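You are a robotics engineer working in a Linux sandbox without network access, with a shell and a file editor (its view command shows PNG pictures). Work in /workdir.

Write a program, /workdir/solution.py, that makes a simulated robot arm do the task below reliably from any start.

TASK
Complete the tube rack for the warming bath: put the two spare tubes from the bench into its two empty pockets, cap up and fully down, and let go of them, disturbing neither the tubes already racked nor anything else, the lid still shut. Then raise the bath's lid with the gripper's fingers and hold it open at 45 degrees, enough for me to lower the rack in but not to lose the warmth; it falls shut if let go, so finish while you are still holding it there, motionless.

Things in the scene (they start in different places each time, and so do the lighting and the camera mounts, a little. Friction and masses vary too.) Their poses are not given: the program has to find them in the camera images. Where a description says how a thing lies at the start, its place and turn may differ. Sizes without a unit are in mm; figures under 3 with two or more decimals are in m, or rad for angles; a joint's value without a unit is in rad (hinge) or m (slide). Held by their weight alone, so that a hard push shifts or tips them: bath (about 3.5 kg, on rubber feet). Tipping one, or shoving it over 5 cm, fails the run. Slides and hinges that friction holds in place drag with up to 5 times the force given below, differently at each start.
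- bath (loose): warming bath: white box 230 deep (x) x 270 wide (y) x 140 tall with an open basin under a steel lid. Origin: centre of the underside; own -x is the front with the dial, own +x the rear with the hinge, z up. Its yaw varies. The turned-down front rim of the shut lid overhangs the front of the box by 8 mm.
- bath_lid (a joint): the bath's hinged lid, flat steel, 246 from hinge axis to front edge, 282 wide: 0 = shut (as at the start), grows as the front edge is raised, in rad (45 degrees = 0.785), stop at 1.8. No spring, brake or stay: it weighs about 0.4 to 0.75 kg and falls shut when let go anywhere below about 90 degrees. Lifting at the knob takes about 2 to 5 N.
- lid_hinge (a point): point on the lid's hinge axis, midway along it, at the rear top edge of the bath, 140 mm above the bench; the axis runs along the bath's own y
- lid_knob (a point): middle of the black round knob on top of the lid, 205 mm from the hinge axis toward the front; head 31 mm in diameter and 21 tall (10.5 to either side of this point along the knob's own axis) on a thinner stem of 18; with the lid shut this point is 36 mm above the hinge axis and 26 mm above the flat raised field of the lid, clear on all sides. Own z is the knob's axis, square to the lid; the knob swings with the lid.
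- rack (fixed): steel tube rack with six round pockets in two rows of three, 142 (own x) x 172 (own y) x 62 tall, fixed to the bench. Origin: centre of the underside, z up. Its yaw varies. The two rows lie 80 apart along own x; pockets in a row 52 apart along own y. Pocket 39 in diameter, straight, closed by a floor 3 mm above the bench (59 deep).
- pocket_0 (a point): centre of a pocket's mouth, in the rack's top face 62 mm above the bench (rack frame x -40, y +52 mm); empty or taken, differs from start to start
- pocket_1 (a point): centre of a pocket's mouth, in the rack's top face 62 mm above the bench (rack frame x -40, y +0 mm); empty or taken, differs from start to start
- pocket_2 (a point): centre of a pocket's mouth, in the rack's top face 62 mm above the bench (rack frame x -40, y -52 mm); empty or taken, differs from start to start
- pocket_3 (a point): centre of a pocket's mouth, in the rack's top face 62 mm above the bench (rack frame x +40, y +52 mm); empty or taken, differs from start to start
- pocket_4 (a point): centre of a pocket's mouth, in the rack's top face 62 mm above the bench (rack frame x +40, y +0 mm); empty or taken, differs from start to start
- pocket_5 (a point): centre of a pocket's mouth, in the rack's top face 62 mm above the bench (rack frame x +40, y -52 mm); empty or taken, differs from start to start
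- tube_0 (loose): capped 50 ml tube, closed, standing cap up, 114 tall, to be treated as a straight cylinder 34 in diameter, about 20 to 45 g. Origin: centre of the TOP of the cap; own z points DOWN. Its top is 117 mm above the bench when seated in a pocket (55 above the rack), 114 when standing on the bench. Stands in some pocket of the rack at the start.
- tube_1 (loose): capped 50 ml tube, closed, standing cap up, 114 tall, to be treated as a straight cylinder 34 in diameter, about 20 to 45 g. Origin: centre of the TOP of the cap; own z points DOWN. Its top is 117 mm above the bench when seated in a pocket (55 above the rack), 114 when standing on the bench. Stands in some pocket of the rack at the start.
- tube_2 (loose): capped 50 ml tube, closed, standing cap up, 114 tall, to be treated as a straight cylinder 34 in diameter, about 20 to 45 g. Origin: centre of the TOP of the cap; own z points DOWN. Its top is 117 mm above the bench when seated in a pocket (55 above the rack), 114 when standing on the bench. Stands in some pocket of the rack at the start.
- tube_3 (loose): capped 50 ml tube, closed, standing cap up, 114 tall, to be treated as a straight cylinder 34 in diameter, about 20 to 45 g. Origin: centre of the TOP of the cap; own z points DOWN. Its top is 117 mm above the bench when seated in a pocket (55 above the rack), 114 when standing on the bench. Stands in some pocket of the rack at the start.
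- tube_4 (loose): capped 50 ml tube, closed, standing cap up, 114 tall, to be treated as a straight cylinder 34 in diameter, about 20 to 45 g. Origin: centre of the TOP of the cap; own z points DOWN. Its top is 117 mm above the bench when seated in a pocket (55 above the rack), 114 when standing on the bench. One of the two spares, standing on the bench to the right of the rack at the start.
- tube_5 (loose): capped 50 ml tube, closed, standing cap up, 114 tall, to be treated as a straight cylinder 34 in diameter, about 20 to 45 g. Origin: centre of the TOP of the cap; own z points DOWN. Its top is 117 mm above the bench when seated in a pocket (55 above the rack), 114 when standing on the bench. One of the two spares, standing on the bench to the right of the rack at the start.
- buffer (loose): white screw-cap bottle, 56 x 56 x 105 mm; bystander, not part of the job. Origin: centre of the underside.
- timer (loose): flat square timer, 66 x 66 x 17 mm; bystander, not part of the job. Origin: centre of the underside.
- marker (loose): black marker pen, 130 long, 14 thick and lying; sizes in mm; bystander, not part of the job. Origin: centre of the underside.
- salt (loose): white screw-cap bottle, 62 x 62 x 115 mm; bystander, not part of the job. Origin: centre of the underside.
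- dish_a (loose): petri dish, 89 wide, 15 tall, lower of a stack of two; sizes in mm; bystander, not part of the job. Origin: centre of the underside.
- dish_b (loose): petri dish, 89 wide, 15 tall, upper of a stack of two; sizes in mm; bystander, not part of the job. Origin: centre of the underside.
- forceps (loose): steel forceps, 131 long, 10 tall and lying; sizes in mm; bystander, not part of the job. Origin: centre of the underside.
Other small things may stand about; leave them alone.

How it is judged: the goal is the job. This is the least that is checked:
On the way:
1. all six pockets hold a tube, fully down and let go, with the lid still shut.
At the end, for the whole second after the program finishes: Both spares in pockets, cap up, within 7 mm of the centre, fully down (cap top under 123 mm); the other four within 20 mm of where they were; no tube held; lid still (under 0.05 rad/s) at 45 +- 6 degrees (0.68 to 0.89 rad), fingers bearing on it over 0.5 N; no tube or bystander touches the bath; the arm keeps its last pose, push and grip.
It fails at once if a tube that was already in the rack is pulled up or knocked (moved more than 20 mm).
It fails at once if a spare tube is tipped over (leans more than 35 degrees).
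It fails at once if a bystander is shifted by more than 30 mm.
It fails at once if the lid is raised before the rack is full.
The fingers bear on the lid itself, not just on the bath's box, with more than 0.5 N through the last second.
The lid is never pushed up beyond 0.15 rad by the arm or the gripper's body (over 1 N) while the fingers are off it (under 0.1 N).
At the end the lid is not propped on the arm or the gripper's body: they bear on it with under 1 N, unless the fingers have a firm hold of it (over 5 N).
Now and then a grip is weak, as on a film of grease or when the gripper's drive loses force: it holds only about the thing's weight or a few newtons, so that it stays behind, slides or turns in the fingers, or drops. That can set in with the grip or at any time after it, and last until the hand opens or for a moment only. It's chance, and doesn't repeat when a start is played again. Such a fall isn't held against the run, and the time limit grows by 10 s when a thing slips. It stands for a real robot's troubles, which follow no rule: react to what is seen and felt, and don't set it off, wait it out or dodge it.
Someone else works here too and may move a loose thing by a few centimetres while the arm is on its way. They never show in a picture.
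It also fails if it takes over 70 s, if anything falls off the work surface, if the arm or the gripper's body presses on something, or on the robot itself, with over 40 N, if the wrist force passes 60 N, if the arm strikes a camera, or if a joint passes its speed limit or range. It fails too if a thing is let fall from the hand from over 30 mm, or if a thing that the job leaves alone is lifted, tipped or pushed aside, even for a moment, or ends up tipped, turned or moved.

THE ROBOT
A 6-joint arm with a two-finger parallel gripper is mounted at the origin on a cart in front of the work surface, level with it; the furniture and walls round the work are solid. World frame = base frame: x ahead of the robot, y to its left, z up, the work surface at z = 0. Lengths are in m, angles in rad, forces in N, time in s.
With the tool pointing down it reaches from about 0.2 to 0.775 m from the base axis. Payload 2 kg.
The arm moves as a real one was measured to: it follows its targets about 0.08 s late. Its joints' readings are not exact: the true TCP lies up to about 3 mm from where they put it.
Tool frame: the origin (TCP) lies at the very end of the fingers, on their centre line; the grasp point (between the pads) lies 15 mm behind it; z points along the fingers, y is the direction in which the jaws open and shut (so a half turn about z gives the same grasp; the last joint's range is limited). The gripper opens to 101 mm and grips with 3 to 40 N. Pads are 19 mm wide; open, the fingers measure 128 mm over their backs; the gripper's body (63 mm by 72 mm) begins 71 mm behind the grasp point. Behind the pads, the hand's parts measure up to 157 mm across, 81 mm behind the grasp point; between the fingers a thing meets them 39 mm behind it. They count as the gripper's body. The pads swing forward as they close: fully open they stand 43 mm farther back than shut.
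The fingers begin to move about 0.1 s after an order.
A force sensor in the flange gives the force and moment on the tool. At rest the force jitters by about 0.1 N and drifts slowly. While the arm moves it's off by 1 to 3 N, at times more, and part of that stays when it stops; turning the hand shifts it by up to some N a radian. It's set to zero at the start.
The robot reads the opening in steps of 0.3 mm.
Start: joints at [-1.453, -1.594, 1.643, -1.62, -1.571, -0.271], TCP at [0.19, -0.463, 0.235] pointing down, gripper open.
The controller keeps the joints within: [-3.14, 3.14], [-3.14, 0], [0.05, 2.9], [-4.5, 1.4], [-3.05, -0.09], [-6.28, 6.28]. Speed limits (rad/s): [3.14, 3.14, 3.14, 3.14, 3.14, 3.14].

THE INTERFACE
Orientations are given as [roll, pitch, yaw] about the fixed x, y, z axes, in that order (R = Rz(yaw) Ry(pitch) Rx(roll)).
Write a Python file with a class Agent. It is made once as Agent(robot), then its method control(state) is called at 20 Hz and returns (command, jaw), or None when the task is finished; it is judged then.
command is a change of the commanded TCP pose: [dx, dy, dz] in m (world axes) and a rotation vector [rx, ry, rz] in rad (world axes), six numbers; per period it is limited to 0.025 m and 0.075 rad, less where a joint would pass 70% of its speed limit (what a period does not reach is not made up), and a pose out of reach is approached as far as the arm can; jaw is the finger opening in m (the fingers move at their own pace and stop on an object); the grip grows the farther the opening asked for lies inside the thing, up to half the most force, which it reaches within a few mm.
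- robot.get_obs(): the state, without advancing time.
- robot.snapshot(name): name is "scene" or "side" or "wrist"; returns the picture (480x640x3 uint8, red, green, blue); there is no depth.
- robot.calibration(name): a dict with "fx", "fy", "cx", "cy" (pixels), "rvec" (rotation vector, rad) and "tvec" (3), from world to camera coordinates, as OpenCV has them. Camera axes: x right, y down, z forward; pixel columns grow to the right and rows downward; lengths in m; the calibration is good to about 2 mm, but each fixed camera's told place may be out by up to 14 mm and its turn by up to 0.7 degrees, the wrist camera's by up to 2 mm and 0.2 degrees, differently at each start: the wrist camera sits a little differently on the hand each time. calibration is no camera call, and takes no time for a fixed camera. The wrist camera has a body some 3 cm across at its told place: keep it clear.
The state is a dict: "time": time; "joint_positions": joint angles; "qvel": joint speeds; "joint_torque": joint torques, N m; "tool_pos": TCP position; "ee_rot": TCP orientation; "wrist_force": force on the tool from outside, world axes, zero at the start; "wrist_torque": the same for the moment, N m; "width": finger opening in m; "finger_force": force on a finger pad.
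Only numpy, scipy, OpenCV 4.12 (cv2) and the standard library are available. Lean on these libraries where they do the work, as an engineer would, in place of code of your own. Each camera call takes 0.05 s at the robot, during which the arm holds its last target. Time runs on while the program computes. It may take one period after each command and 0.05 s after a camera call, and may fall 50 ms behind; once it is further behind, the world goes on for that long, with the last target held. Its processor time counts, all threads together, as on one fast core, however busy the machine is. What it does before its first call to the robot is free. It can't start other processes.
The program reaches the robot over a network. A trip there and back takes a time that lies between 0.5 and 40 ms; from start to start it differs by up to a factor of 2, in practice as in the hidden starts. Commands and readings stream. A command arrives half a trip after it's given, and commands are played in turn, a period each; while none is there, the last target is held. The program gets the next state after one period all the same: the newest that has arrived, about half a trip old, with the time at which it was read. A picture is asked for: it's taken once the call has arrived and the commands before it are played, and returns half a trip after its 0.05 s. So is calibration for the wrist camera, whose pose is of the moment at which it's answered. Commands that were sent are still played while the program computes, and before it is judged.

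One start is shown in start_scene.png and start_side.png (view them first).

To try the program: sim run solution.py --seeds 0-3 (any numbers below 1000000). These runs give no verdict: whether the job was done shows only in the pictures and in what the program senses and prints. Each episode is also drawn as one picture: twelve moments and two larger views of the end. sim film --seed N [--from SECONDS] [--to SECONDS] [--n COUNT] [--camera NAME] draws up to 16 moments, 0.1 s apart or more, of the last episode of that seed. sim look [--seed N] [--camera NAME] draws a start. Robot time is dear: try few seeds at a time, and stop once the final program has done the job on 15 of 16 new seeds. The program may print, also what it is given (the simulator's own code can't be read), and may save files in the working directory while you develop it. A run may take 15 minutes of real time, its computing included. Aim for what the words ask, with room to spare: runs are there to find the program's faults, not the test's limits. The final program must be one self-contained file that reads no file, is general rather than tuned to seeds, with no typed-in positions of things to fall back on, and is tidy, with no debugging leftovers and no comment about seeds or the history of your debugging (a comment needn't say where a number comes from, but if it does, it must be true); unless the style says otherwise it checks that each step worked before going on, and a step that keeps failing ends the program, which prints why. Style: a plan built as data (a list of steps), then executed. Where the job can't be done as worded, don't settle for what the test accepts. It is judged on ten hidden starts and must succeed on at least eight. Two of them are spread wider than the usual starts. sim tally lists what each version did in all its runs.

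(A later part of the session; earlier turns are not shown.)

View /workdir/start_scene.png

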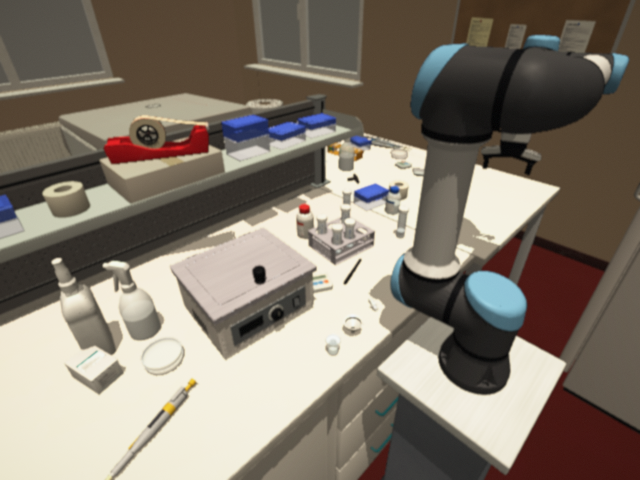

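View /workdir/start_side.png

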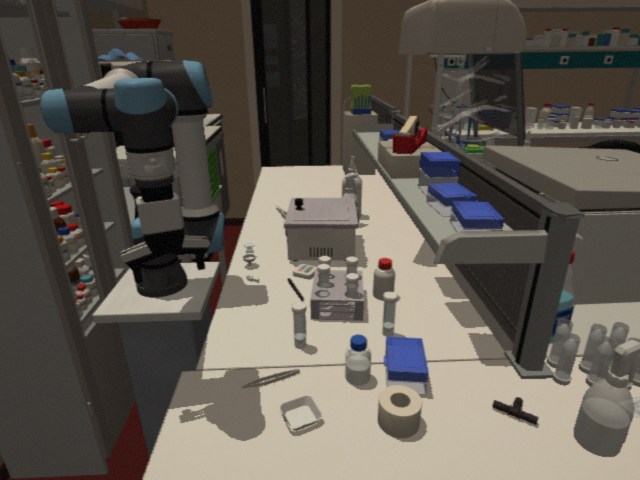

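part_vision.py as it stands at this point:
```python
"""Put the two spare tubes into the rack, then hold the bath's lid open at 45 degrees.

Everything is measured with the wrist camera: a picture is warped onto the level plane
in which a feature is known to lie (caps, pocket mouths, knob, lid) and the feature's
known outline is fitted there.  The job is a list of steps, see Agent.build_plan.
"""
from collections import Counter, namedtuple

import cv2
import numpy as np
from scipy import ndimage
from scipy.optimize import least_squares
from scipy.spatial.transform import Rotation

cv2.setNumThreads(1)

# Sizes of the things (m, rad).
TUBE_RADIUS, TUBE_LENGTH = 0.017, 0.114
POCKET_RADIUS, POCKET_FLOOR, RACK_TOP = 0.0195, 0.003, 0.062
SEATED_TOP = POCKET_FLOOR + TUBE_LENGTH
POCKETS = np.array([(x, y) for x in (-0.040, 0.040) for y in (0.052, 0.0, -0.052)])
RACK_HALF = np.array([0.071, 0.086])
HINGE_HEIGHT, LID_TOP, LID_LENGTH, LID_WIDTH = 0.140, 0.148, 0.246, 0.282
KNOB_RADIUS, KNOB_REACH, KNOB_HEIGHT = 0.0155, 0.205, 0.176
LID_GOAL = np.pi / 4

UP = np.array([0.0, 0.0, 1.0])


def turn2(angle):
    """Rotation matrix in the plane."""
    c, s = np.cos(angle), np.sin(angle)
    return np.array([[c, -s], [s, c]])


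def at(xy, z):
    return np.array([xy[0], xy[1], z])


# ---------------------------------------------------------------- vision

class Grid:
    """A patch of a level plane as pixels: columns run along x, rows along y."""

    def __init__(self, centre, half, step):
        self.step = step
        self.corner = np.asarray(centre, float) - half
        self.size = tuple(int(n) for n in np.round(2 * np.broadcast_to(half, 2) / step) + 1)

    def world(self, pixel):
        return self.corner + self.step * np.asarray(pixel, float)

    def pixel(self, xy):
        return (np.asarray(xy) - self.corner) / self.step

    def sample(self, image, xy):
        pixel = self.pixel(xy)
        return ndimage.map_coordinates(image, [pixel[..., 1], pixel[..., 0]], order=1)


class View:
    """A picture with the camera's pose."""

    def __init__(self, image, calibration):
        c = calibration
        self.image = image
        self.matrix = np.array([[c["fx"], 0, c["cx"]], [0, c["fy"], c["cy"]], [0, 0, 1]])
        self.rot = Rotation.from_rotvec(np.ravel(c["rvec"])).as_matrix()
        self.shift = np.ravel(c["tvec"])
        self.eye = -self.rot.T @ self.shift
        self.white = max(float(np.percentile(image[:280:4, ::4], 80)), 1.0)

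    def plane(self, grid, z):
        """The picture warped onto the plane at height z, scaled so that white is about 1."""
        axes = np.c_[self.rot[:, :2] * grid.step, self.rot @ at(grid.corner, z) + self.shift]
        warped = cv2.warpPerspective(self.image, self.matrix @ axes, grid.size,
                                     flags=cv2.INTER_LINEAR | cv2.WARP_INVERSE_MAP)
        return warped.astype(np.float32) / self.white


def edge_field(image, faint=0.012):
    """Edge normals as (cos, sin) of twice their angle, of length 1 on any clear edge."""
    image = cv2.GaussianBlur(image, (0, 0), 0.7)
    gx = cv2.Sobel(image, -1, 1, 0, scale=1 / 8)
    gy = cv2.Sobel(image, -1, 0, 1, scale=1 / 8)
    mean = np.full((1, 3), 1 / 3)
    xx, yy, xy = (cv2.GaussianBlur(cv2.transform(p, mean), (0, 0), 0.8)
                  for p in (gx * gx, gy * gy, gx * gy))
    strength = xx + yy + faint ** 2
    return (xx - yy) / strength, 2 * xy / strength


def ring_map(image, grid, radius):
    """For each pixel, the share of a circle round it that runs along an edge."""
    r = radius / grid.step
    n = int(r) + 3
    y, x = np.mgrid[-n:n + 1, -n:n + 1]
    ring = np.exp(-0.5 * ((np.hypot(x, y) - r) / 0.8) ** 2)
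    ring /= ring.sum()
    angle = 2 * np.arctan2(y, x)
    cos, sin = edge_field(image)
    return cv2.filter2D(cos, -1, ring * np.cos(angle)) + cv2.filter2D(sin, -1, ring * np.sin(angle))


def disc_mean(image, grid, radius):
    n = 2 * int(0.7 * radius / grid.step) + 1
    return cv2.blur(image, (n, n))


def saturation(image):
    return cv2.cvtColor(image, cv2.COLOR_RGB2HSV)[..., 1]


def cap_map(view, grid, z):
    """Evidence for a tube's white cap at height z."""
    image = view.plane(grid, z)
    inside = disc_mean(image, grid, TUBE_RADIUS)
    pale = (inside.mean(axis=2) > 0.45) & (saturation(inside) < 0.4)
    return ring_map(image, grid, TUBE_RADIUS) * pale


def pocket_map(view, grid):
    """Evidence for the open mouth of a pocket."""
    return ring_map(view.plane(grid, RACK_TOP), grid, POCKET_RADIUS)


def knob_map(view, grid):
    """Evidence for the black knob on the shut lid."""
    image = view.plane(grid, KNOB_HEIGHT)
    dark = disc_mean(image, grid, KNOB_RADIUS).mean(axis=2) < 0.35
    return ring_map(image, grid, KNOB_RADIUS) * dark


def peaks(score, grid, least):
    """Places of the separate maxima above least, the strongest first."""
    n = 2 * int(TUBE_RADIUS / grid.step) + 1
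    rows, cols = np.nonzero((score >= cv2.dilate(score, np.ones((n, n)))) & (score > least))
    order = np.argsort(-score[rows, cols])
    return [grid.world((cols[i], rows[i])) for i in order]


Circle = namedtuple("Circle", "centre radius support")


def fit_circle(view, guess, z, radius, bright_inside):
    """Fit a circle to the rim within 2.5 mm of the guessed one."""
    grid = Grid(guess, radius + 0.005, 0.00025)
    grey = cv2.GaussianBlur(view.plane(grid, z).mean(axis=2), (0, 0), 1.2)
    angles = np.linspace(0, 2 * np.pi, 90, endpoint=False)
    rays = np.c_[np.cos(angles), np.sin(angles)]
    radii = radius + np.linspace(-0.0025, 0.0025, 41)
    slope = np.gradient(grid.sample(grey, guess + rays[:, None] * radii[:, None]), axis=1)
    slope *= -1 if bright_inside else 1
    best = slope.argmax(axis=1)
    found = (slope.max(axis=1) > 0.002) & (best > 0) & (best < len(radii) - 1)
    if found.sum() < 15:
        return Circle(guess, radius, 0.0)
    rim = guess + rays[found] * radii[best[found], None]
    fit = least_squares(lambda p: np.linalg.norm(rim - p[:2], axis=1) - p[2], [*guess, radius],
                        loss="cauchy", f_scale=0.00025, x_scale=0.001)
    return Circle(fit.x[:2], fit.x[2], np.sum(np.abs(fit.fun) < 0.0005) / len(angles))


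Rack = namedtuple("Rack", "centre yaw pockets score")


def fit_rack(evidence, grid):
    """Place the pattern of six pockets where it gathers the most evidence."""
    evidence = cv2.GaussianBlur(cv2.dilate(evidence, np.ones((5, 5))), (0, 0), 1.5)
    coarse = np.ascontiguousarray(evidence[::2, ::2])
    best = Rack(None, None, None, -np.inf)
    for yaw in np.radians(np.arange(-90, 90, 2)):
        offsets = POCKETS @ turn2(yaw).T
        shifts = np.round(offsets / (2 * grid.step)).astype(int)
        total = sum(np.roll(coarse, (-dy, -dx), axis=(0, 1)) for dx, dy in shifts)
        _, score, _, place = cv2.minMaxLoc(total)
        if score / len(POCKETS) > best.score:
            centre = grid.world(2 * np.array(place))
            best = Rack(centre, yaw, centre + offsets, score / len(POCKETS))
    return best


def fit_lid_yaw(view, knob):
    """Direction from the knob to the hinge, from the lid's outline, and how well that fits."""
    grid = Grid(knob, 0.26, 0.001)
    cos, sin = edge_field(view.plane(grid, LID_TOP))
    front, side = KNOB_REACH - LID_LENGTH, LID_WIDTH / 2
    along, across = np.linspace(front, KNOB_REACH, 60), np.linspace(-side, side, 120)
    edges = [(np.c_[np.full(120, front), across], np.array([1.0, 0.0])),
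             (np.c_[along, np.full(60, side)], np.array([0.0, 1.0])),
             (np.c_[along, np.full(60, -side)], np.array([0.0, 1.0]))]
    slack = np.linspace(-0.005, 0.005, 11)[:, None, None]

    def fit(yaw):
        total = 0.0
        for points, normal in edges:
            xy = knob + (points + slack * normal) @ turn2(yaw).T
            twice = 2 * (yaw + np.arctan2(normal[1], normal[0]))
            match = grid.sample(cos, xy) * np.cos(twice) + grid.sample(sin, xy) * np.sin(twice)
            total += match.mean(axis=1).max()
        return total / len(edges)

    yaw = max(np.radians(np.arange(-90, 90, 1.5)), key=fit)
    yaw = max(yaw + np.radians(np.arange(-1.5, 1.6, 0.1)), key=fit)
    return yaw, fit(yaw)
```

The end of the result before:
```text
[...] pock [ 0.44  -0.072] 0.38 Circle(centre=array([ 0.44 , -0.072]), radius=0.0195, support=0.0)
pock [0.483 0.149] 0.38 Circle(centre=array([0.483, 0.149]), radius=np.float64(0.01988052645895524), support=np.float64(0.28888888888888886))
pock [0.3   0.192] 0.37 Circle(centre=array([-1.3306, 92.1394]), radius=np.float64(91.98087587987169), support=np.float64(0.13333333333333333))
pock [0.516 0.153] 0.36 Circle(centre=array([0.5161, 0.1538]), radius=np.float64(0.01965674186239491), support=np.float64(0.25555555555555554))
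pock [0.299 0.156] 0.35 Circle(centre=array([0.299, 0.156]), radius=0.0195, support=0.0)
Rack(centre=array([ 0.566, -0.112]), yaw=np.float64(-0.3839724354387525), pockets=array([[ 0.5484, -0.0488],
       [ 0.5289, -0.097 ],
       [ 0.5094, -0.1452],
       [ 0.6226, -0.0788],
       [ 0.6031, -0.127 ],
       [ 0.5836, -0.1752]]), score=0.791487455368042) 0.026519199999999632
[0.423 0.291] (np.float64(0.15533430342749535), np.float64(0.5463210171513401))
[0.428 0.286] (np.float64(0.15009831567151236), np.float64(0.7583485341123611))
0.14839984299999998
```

```bash
cd /workdir; python3 - <<'E'
s=open('part_vision.py').read()
a=s.index('def disc_mean'); b=s.index('def peaks')
s=s[:a]+s[b:]
a=s.index('Rack = namedtuple'); b=s.index('def fit_lid_yaw')
s=s[:a]+'''def find_caps(view, grid, z):
    """Centres of the white tube caps that lie level at about height z."""
    image = view.plane(grid, z)
    inside = cv2.blur(image, (int(TUBE_RADIUS / grid.step),) * 2)
    pale = (inside.mean(axis=2) > 0.45) & (cv2.cvtColor(inside, cv2.COLOR_RGB2HSV)[..., 1] < 0.4)
    caps = []
    for guess in peaks(ring_map(image, grid, TUBE_RADIUS) * pale, grid, 0.5):
        rim = fit_circle(view, guess, z, CAP_FACE_RADIUS, bright_inside=True)
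        if rim.support > 0.62 and abs(rim.radius - CAP_FACE_RADIUS) < 0.0009:
            caps.append(rim.centre)
    return caps


def cap_near(view, place, z, within):
    """The cap nearest to a place, or None if there is none within that distance."""
    caps = find_caps(view, Grid(place, within + 0.025, 0.001), z)
    return min((c for c in caps if distance(c, place) < within),
               key=lambda c: distance(c, place), default=None)


def find_coloured(view, grid):
    """Points of strongly coloured things, such as the bottles' caps, taken to be tube-high."""
    hsv = cv2.cvtColor(view.plane(grid, TUBE_LENGTH), cv2.COLOR_RGB2HSV)
    mask = ((hsv[..., 1] > 0.6) & (hsv[..., 2] > 0.4)).astype(np.uint8)
    mask = cv2.morphologyEx(mask, cv2.MORPH_OPEN, np.ones((15, 15)))
    return grid.world(5 * np.argwhere(mask[::5, ::5])[:, ::-1])


Rack = namedtuple("Rack", "centre yaw pockets")


def fit_rack(caps, mouths, grid):
    """Place the six pockets where they best cover the caps and the map of open mouths."""
    evidence = 0.6 * cv2.dilate(mouths, np.ones((5, 5)))
    for cap in caps:
        cv2.circle(evidence, tuple(int(p) for p in np.round(grid.pixel(cap))), 4, 1.0, -1)
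    coarse = np.ascontiguousarray(cv2.GaussianBlur(evidence, (0, 0), 1.5)[::2, ::2])
    fits = []
    for yaw in np.radians(np.arange(-90, 90, 1.5)):
        offsets = POCKETS @ turn2(yaw).T
        shifts = np.round(offsets / (2 * grid.step)).astype(int)
        total = sum(np.roll(coarse, (-dy, -dx), axis=(0, 1)) for dx, dy in shifts)
        _, score, _, place = cv2.minMaxLoc(total)
        centre = grid.world(2 * np.array(place))
        fits.append((score, Rack(centre, yaw, centre + offsets)))
    return max(fits, key=lambda fit: fit[0])[1]


def find_knobs(view, grid):
    """Centres of the black round blobs that have the knob's size at the knob's height."""
    dark = (view.plane(grid, KNOB_HEIGHT).max(axis=2) < 0.33).astype(np.uint8)
    size = int(1.3 * KNOB_RADIUS / grid.step) | 1
    dark = cv2.morphologyEx(dark, cv2.MORPH_OPEN,
                            cv2.getStructuringElement(cv2.MORPH_ELLIPSE, (size, size)))
    _, _, stats, centres = cv2.connectedComponentsWithStats(dark)
    areas = stats[:, cv2.CC_STAT_AREA] * grid.step ** 2 / (np.pi * KNOB_RADIUS ** 2)
    return [grid.world(c) for c, area in zip(centres[1:], areas[1:]) if 0.75 < area < 2.2]


'''+s[b:]
s=s.replace('''POCKET_RADIUS, POCKET_FLOOR''','''CAP_FACE_RADIUS = 0.0166
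POCKET_RADIUS, POCKET_FLOOR''',1)
s=s.replace('''# ---------------------------------------------------------------- vision''','''def distance(a, b):
    return float(np.linalg.norm(np.subtract(a, b)))


# ---------------------------------------------------------------- vision''')
open('part_vision.py','w').write(s)
E
cat > part_robot.py <<'E'


# ---------------------------------------------------------------- motion

PERIOD = 0.05
JAW_OPEN, JAW_AROUND_TUBE, JAW_OFF_TUBE, JAW_AROUND_KNOB = 0.101, 0.062, 0.052, 0.070
JAW_GRIP = 0.020
CAMERA_OFFSET = 0.081       # the wrist camera sits this far along the tool's x axis


def hand(yaw, pitch=0.0):
    """Tool orientation: fingers down, swung by pitch about the jaws' axis, then turned by yaw."""
    return Rotation.from_euler("xyz", [np.pi, pitch, yaw])


class Arm:
    """Motions are generators that yield one command per control period."""

    def __init__(self, robot):
        self.robot = robot
        self.state = robot.get_obs()
        self.jaw = JAW_OPEN
        self.pos, self.rot = self.measured_pose()

    def measured_pose(self):
        return np.array(self.state["tool_pos"]), Rotation.from_euler("xyz", self.state["ee_rot"])

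    @property
    def force(self):
        return np.array(self.state["wrist_force"])

    @property
    def width(self):
        return self.state["width"]

    def look(self):
        return View(self.robot.snapshot("wrist"), self.robot.calibration("wrist"))

    def command(self, pos, rot):
        change = np.r_[pos - self.pos, (rot * self.rot.inv()).as_rotvec()]
        self.pos, self.rot = np.array(pos), rot
        return change, self.jaw

    def wait(self, seconds):
        """Hold still; returns the mean wrist force."""
        forces = []
        for _ in range(round(seconds / PERIOD)):
            yield np.zeros(6), self.jaw
            forces.append(self.force)
        return np.mean(forces, axis=0)

    def settle(self):
        """Wait for the arm to stop, and make up for any command that it fell short of."""
        yield from self.wait(0.15)
        for _ in range(10):
            if np.abs(self.state["qvel"]).max() < 0.01:
                break
            yield from self.wait(PERIOD)
        pos, rot = self.measured_pose()
        if distance(pos, self.pos) > 0.003 or (rot * self.rot.inv()).magnitude() > 0.02:
            goal = self.pos, self.rot
            self.pos, self.rot = pos, rot
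            yield from self.move(*goal, speed=0.15, spin=0.6)
            yield from self.wait(0.25)

    def move(self, pos, rot=None, speed=0.45, spin=1.3, stop=None):
        """Go straight to a pose, starting and ending smoothly; False if stop() cut it short."""
        start, start_rot = self.pos, self.rot
        travel = pos - start
        turn = np.zeros(3) if rot is None else (rot * start_rot.inv()).as_rotvec()
        length = np.linalg.norm(travel)
        seconds = max(1.5 * length / speed, 1.5 * np.linalg.norm(turn) / spin,
                      np.sqrt(6 * length / 2.0), PERIOD)
        for u in np.linspace(0, 1, int(np.ceil(seconds / PERIOD)) + 1)[1:]:
            if stop and stop():
                return False
            s = u * u * (3 - 2 * u)
            yield self.command(start + s * travel, Rotation.from_rotvec(s * turn) * start_rot)
        return True

    def go(self, pos, rot=None, **options):
        yield from self.move(pos, rot, **options)
        yield from self.settle()

    def rise(self, z):
        if self.pos[2] < z:
            yield from self.move(at(self.pos, z))

    def feel(self, pos, speed, rest, limit):
        """Go straight to pos at a steady speed; False on meeting a force of limit beyond rest."""
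        start = self.pos
        direction = (pos - start) / max(distance(pos, start), 1e-9)
        count = max(int(np.ceil(distance(pos, start) / (speed * PERIOD))), 1)
        for point in np.linspace(start, pos, count + 1)[1:]:
            yield self.command(point, self.rot)
            if (rest - self.force) @ direction > limit:
                yield self.command(self.pos - direction * speed * 0.15, self.rot)
                return False
        return True

    def set_jaw(self, opening):
        """Order an opening and wait until the fingers have stopped."""
        self.jaw = opening
        yield from self.wait(0.2)
        for _ in range(40):
            before = self.width
            yield from self.wait(0.1)
            if abs(self.width - before) < 0.0005:
                break


# ---------------------------------------------------------------- the job

SURVEY_YAW = -np.pi / 2
SURVEY_HEIGHT = 0.33
RACK_SWEEP = [(0.48, -0.38), (0.48, -0.25), (0.50, -0.12)]
BATH_SWEEP = [(0.42, 0.14), (0.42, 0.28), (0.42, 0.02)]
SIGHT_LEAD = 0.030          # a thing is sighted this far from under the camera, toward the fingers
SIGHT_HEIGHT = 0.105        # ... with the TCP this far above it
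TUBE_GRIP_DEPTH = 0.042     # TCP below the cap's top
HELD_LENGTH = TUBE_LENGTH - TUBE_GRIP_DEPTH
CARRY_HEIGHT = SEATED_TOP + HELD_LENGTH + 0.025
CLEAR_HEIGHT = 0.16
KNOB_PITCH = -0.25          # the hand leans toward the bath's front, to end less far over its rear
TRIES = 4

Step = namedtuple("Step", "name action args back_to")


class StepFailed(Exception):
    pass


def require(condition, reason):
    if not condition:
        raise StepFailed(reason)


def nearest_half_turn(yaw, to):
    return to + (yaw - to + np.pi / 2) % np.pi - np.pi / 2


def grip_yaw(tube, obstacles, preferred):
    """The hand's yaw nearest to the preferred one that leaves the open fingers room."""
    def merit(yaw):
        local = np.abs((obstacles - tube) @ turn2(yaw))
        gaps = np.linalg.norm(np.maximum(local - [0.012, JAW_AROUND_TUBE / 2 + 0.03], 0), axis=1)
        return gaps.min(initial=0.015) - 0.002 * abs(yaw - preferred)
    return max(preferred + np.radians(np.arange(-90, 91, 5)), key=merit)


class Agent:
    def __init__(self, robot):
        self.arm = Arm(robot)
        self.rack = None
        self.mouths = {}            # pocket number -> its measured centre
        self.empty = []             # numbers of the empty pockets
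        self.spares = []
        self.obstacles = np.empty((0, 2))
        self.commands = self.execute(self.build_plan())

    def control(self, state):
        self.arm.state = state
        return next(self.commands, None)

    def build_plan(self):
        """The steps in order, each with the step to go back to should it fail."""
        plan = [Step("survey", self.survey, (), "survey"),
                Step("measure pockets", self.measure_pockets, (), "survey")]
        for n in (1, 2):
            plan += [Step(f"grip spare {n}", self.grip_spare, (), "survey"),
                     Step(f"lift spare {n}", self.lift_spare, (), f"grip spare {n}"),
                     Step(f"insert spare {n}", self.insert_spare, (), "survey"),
                     Step(f"release spare {n}", self.release_spare, (), "survey")]
        return plan + [Step("check rack", self.check_rack, (), "survey"),
                       Step("find bath", self.find_bath, (), "find bath"),
                       Step("grip knob", self.grip_knob, (), "find bath"),
                       Step("raise lid", self.raise_lid, (), "grip knob")]

    def execute(self, plan):
        names = [step.name for step in plan]
        failures = Counter()
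        index = 0
        while index < len(plan):
            step = plan[index]
            try:
                yield from step.action(*step.args)
                print(f"{self.arm.state['time']:5.1f} s  {step.name}: done")
                index += 1
            except StepFailed as reason:
                print(f"{self.arm.state['time']:5.1f} s  {step.name}: {reason}")
                failures[step.name] += 1
                if failures[step.name] == TRIES:
                    print(f"Giving up: '{step.name}' failed {TRIES} times.")
                    return
                index = names.index(step.back_to)

    # ---- looking

    def sight(self, place, z, yaw):
        """A picture from nearly straight above a place at height z."""
        spot = place - turn2(yaw) @ [CAMERA_OFFSET - SIGHT_LEAD, 0]
        yield from self.arm.go(at(spot, z + SIGHT_HEIGHT), hand(yaw))
        return self.arm.look()

    @property
    def rack_yaw(self):
        """The hand's yaw with the jaws across the rows, where the fingers have most room."""
        return self.rack.yaw - np.pi / 2

    def survey(self):
        arm = self.arm
        arm.jaw = JAW_OPEN
        yield from arm.rise(CLEAR_HEIGHT)
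        grid = Grid((0.48, -0.17), np.array([0.28, 0.32]), 0.001)
        caps, coloured = [], []
        mouths = np.zeros(grid.size[::-1], np.float32)
        for spot in RACK_SWEEP:
            yield from arm.go(at(spot, SURVEY_HEIGHT), hand(SURVEY_YAW))
            view = arm.look()
            seen = find_caps(view, grid, (TUBE_LENGTH + SEATED_TOP) / 2)
            caps = seen + [c for c in caps if all(distance(c, s) > 0.03 for s in seen)]
            coloured.append(find_coloured(view, grid))
            mouths = np.maximum(mouths, ring_map(view.plane(grid, RACK_TOP), grid, POCKET_RADIUS))
        self.rack = rack = fit_rack(caps, mouths, grid)
        self.empty = [i for i, p in enumerate(rack.pockets)
                      if all(distance(p, c) > 0.008 for c in caps)]
        self.spares = [c for c in caps
                       if np.any(np.abs((c - rack.centre) @ turn2(rack.yaw)) > RACK_HALF)]
        self.obstacles = np.vstack(coloured)
        require(len(self.empty) <= 2, "no rack with four tubes is to be seen")
        require(len(self.spares) >= len(self.empty), "a spare tube is not to be seen")

    def measure_pockets(self):
        for number in self.empty:
            guess = self.rack.pockets[number]
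            view = yield from self.sight(guess, RACK_TOP, self.rack_yaw)
            mouth = fit_circle(view, guess, RACK_TOP, POCKET_RADIUS + 0.0005, bright_inside=False)
            print('mouth', mouth, (mouth.centre - guess) * 1e3)
            self.mouths[number] = mouth.centre if mouth.support > 0.4 else guess

    # ---- the tubes

    def tube_outline(self, tubes):
        rim = TUBE_RADIUS * np.array([turn2(a)[0] for a in np.linspace(0, 2 * np.pi, 13)])
        return (np.reshape(tubes, (-1, 1, 2)) + rim).reshape(-1, 2)

    def grip_spare(self):
        arm = self.arm
        arm.jaw = JAW_AROUND_TUBE
        yield from arm.rise(CLEAR_HEIGHT)
        tube = self.spares[0]
        others = np.vstack([self.obstacles, self.tube_outline([*self.spares[1:], *self.rack.pockets])])
        for _ in range(3):
            yaw = grip_yaw(tube, others, self.rack_yaw)
            view = yield from self.sight(tube, TUBE_LENGTH, yaw)
            tube = cap_near(view, tube, TUBE_LENGTH, 0.06)
            require(tube is not None, "the spare is gone")
            self.spares[0] = tube
            yield from arm.go(at(tube, TUBE_LENGTH + 0.005), hand(yaw))
            again = cap_near(arm.look(), tube, TUBE_LENGTH, 0.005)
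            print('tube', tube, yaw, None if again is None else (again - tube) @ turn2(yaw) * 1e3)
            if again is not None:
                break
        else:
            raise StepFailed("the spare does not stay put")
        rest = arm.force
        free = yield from arm.move(at(tube, TUBE_LENGTH - TUBE_GRIP_DEPTH), speed=0.12,
                                   stop=lambda: (arm.force - rest)[2] > 7)
        require(free, "the fingers struck something")
        yield from arm.set_jaw(JAW_GRIP)
        require(self.holds(2 * TUBE_RADIUS), "the fingers closed on no tube")
        self.held = self.cap_in_hand()

    def holds(self, size):
        return abs(self.arm.width - size) < 0.006

    def cap_in_hand(self):
        """Where the held tube's cap is seen, relative to the TCP, in the hand's level axes."""
        arm = self.arm
        view = arm.look()
        z = arm.pos[2] + TUBE_GRIP_DEPTH
        grid = Grid(arm.pos[:2], 0.05, 0.001)
        guess = peaks(ring_map(view.plane(grid, z), grid, TUBE_RADIUS), grid, 0.0)[0]
        rim = fit_circle(view, guess, z, CAP_FACE_RADIUS, bright_inside=True)
        offset = (rim.centre - arm.pos[:2]) @ turn2(arm.rot.as_euler("xyz")[2])
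        print('in hand', offset * 1e3, rim.radius, rim.support, arm.width, arm.state['finger_force'])
        return offset

    def lift_spare(self):
        arm = self.arm
        yield from arm.go(at(arm.pos, CARRY_HEIGHT), speed=0.25)
        require(self.holds(2 * TUBE_RADIUS), "the tube stayed behind")
        self.cap_in_hand()

    def insert_spare(self):
        arm = self.arm
        yaw = self.rack_yaw
        target = self.mouths[self.empty[0]] - turn2(yaw) @ [0, self.held[1]]
        yield from arm.go(at(target, CARRY_HEIGHT), hand(yaw), speed=0.3)
        require(self.holds(2 * TUBE_RADIUS), "the tube was lost")
        self.cap_in_hand()
        above = RACK_TOP + HELD_LENGTH + 0.005
        yield from arm.go(at(target, above), speed=0.2)
        rest = yield from arm.wait(0.1)
        offsets = [np.zeros(2)] + [0.003 * turn2(a)[0] for a in np.radians([0, 180, 60, 240, 120, 300])]
        for offset in offsets:
            yield from arm.move(at(target + offset, above))
            if (yield from arm.feel(at(target + offset, above - 0.012), 0.02, rest, 4.0)):
                break
            print('blocked', arm.pos, arm.force - rest)
            yield from arm.move(at(arm.pos, above))
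        else:
            raise StepFailed("the tube does not go in")
        seated = POCKET_FLOOR + HELD_LENGTH
        a = yield from arm.feel(at(arm.pos, seated + 0.005), 0.08, rest, 8.0)
        b = yield from arm.feel(at(arm.pos, seated - 0.003), 0.02, rest, 4.0)
        print('seat', a, b, (arm.pos[2] - seated) * 1e3, arm.force - rest)

    def release_spare(self):
        arm = self.arm
        yield from arm.set_jaw(JAW_OFF_TUBE)
        yield from arm.rise(CLEAR_HEIGHT)
        self.empty.pop(0)
        self.spares.pop(0)

    def check_rack(self):
        arm = self.arm
        arm.jaw = JAW_OPEN
        spot = self.rack.centre - turn2(self.rack_yaw) @ [0.0, 0]
        yield from arm.go(at(spot, 0.27), hand(self.rack_yaw))
        view = arm.look()
        caps = [cap_near(view, p, SEATED_TOP, 0.007) for p in self.rack.pockets]
        print([None if c is None else np.round((c - p) * 1e3, 1) for c, p in zip(caps, self.rack.pockets)])
        require(all(c is not None for c in caps), "not every pocket shows a seated tube")

    # ---- the lid

    def locate_lid(self, view, grid):
        """The knob's place and the bath's yaw, or None if no lid is in the picture."""
        fits = [(knob, *fit_lid_yaw(view, knob)) for knob in find_knobs(view, grid)]
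        print('lid', fits)
        knob, yaw, score = max(fits, key=lambda fit: fit[2], default=(None, None, 0))
        return (knob, yaw) if score > 0.35 else None

    def find_bath(self):
        arm = self.arm
        arm.jaw = JAW_OPEN
        yield from arm.rise(0.26)
        for spot in BATH_SWEEP:
            yield from arm.go(at(spot, SURVEY_HEIGHT + 0.04), hand(SURVEY_YAW / 2))
            lid = self.locate_lid(arm.look(), Grid(spot, 0.3, 0.001))
            if lid:
                self.knob, self.bath_yaw = lid
                return
        raise StepFailed("the lid's knob is not to be seen")

    def grip_knob(self):
        arm = self.arm
        arm.jaw = JAW_OPEN
        rot = hand(self.bath_yaw, KNOB_PITCH)
        yield from arm.go(at(self.knob, KNOB_HEIGHT) - rot.apply([0.03, 0, 0.12]), rot)
        lid = self.locate_lid(arm.look(), Grid(self.knob, 0.09, 0.0005))
        require(lid, "the knob is gone")
        self.knob, self.bath_yaw = lid
        rot = hand(self.bath_yaw, KNOB_PITCH)
        arm.jaw = JAW_AROUND_KNOB
        knob = at(self.knob, KNOB_HEIGHT)
        yield from arm.go(knob - rot.apply([0, 0, 0.02]), rot)
        print('knob again', find_knobs(arm.look(), Grid(self.knob, 0.06, 0.0005)))
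        rest = arm.force
        free = yield from arm.move(knob + rot.apply([0, 0, 0.015]), speed=0.1,
                                   stop=lambda: (arm.force - rest)[2] > 7)
        require(free, "the fingers struck something")
        self.rest = yield from arm.wait(0.25)
        yield from arm.set_jaw(JAW_GRIP - 0.003)
        require(self.holds(2 * KNOB_RADIUS), "the fingers closed on no knob")
        arm.look()

    def raise_lid(self):
        arm = self.arm
        axis = at(turn2(self.bath_yaw)[:, 1], 0)
        hinge = at(self.knob + turn2(self.bath_yaw) @ [KNOB_REACH, 0], HINGE_HEIGHT)
        start, start_rot = arm.pos, arm.rot
        give = np.zeros(3)
        for u in np.r_[np.linspace(0, 1, 50)[1:], np.ones(10)]:
            swing = Rotation.from_rotvec(axis * LID_GOAL * u * u * (3 - 2 * u))
            lever = swing.apply(start - hinge)
            tangent = np.cross(axis, lever) / np.linalg.norm(lever)
            strain = arm.force - self.rest
            strain -= tangent * (strain @ tangent)
            excess = max(1 - 5.0 / max(np.linalg.norm(strain), 1e-6), 0)
            give += np.clip(0.00002 * excess * strain, -0.0004, 0.0004)
            yield arm.command(hinge + lever + give, swing * start_rot)
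            require(self.holds(2 * KNOB_RADIUS), "the knob slipped out")
        print('give', give * 1e3, arm.force - self.rest, arm.width)
        arm.look()
E
cat > part_dev.py <<'E'


import pickle, os, glob, traceback
np.set_printoptions(precision=4, suppress=True)
_Agent = Agent
class Agent(_Agent):
    def __init__(s, robot):
        s.log = dict(views=[], st=[])
        super().__init__(robot)
        def look():
            im, c = robot.snapshot("wrist"), robot.calibration("wrist")
            s.log['views'].append(dict(n='wrist', im=im, c=c, st=s.arm.state, pos=s.arm.pos))
            return View(im, c)
        s.arm.look = look
    def control(s, st):
        try:
            out = super().control(st)
        except Exception:
            print(traceback.format_exc()); out = None
        s.log['st'].append(dict(st, cmd=s.arm.pos, jaw=s.arm.jaw))
        if out is None or (st['time'] > 68 and not hasattr(s, 'saved')):
            s.saved = True
            name = 'd/r_%s.pkl' % os.urandom(3).hex()
            pickle.dump(s.log, open(name, 'wb')); print('LOG', name)
        return out
E
cat > build.sh <<'E'
cat part_vision.py part_robot.py > solution.py; cat solution.py part_dev.py > dev.py
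E
cat > mont.py <<'E'
import sys,pickle,cv2,numpy as np
D=pickle.load(open(sys.argv[1],'rb'))['views']
im=[cv2.putText(np.ascontiguousarray(d['im'][...,::-1]),'%d t=%.1f'%(i,d['st']['time']),(10,460),0,1,(0,255,255),2) for i,d in enumerate(D)]
if len(sys.argv)>2: im=[im[int(i)] for i in sys.argv[2:]]
n=3 if len(im)<=9 else 4 if len(im)<=16 else 5
while len(im)%n: im.append(im[0]*0)
m=np.vstack([np.hstack(im[i:i+n]) for i in range(0,len(im),n)])
cv2.imwrite('d/m.png',cv2.resize(m,None,fx=3/n,fy=3/n,interpolation=cv2.INTER_AREA))
E
sh build.sh; sim run dev.py --seeds 0-1
```

```text
seed 0: ran (27.72 s, 1.56 s of it while the program computed)
  peaks (forces smoothed over 0.04 s; joint_speed as a share of its limit): {'wrist_N': 1.71, 'joint_speed': 0.41}
  printed:
      3.5 s  survey: done
    mouth Circle(centre=array([ 0.6028, -0.102 ]), radius=np.float64(0.021777913447044626), support=np.float64(0.37777777777777777)) [-1.4165  1.0214]
    mouth Circle(centre=array([ 0.6744, -0.2133]), radius=np.float64(0.020616574388853656), support=np.float64(0.37777777777777777)) [-1.4109 -0.2746]
      5.7 s  measure pockets: done
      6.8 s  grip spare 1: the spare is gone
     10.0 s  survey: done
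    mouth Circle(centre=array([ 0.6028, -0.1018]), radius=np.float64(0.02192743092146605), support=np.float64(0.37777777777777777)) [-1.3815  1.254 ]
    mouth Circle(centre=array([ 0.6743, -0.2132]), radius=np.float64(0.020544445820516552), support=np.float64(0.37777777777777777)) [-1.4947 -0.2654]
     12.2 s  measure pockets: done
     13.3 s  grip spare 1: the spare is gone
     16.5 s  survey: done
    mouth Circle(centre=array([ 0.6028, -0.102 ]), radius=np.float64(0.021785508601376284), support=np.float64(0.4111111111111111)) [-1.3701  1.0489]
    mouth Circle(centre=array([ 0.6743, -0.2129]), radius=np.float64(0.02085301548272515), support=np.float64(0.34444444444444444)) [-1.4482  0.0566]
     18.7 s  measure pockets: done
     19.8 s  grip spare 1: the spare is gone
     23.0 s  survey: done
    mouth Circle(centre=array([ 0.603 , -0.1023]), radius=np.float64(0.021501405281894467), support=np.float64(0.37777777777777777)) [-1.2527  0.685 ]
    mouth Circle(centre=array([ 0.6743, -0.2133]), radius=np.float64(0.020529134440196557), support=np.float64(0.37777777777777777)) [-1.481  -0.3153]
     25.2 s  measure pockets: done
     26.3 s  grip spare 1: the spare is gone
    Giving up: 'grip spare 1' failed 4 times.
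    LOG d/r_7bdd3e.pkl
seed 1: ran (37.25 s, 1.51 s of it while the program computed)
  peaks (forces smoothed over 0.04 s; joint_speed as a share of its limit): {'wrist_N': 20.82, 'joint_speed': 0.41}
  printed:
      3.4 s  survey: no rack with four tubes is to be seen
      6.8 s  survey: no rack with four tubes is to be seen
     10.2 s  survey: done
    mouth Circle(centre=array([ 0.5118, -0.0886]), radius=np.float64(0.02055932357801345), support=np.float64(0.5555555555555556)) [-0.5229 -0.4297]
    mouth Circle(centre=array([ 0.5619, -0.0078]), radius=np.float64(0.02054807596226736), support=np.float64(0.5444444444444444)) [-0.1805 -0.972 ]
     12.3 s  measure pockets: done
    tube [ 0.4553 -0.2776] -1.1257373675363425 [-0.1486  0.0468]
    in hand [-1.0838  1.7433] 0.017319814493128863 0.4222222222222222 0.033228 18.67318332195282
     15.6 s  grip spare 1: done
    in hand [-0.9264  1.7597] 0.01713050951033325 0.4222222222222222 0.033228 18.51901262998581
     16.8 s  lift spare 1: done
    in hand [-0.9352  1.8781] 0.017129686473149826 0.4222222222222222 0.033228 18.52100282907486
    seat True False 0.8888888888888835 [-6.7662  0.3537 25.8329]
     20.8 s  insert spare 1: done
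     21.8 s  release spare 1: done
    tube [ 0.659  -0.2809] -1.1257373675363425 [-0.502   0.1253]
    in hand [-2.1031  1.7518] 0.017846487810372322 0.4666666666666667 0.033228 18.745289146900177
     24.9 s  grip spare 2: done
    in hand [0.1533 1.5433] 0.01702647823787742 0.4888888888888889 0.032944 26.932052671909332
     26.1 s  lift spare 2: done
    in hand [0.0135 1.5067] 0.017104491886102458 0.4 0.032944 26.931951642036438
    seat True False 2.6666666666666643 [-4.04    0.9015 20.1206]
     30.4 s  insert spare 2: done
     31.3 s  release spare 2: done
    [array([-0.3, -0. ]), array([-0.6,  0.2]), array([-2.2, -1.1]), None, array([-0. , -1.6]), array([-0.9, -0.1])]
     32.1 s  check rack: not every pocket shows a seated tube
     35.7 s  survey: done
     35.7 s  measure pockets: done
    Traceback (most recent call last):
      File "/workdir/dev.py", line 635, in control
        out = super().control(st)
      File "/workdir/dev.py", line 385, in control
        return next(self.commands, None)
      File "/workdir/dev.py", line 408, in execute
        yield from step.action(*step.args)
      File "/workdir/dev.py", line 473, in grip_spare
        tube = self.spares[0]
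               ~~~~~~~~~~~^^^
    IndexError: list index out of range
    
    LOG d/r_6f870f.pkl
seed 0 drawn, picture: /workdir/pics/film_9_0.png
seed 1 drawn, picture: /workdir/pics/film_9_1.png
2 run
```

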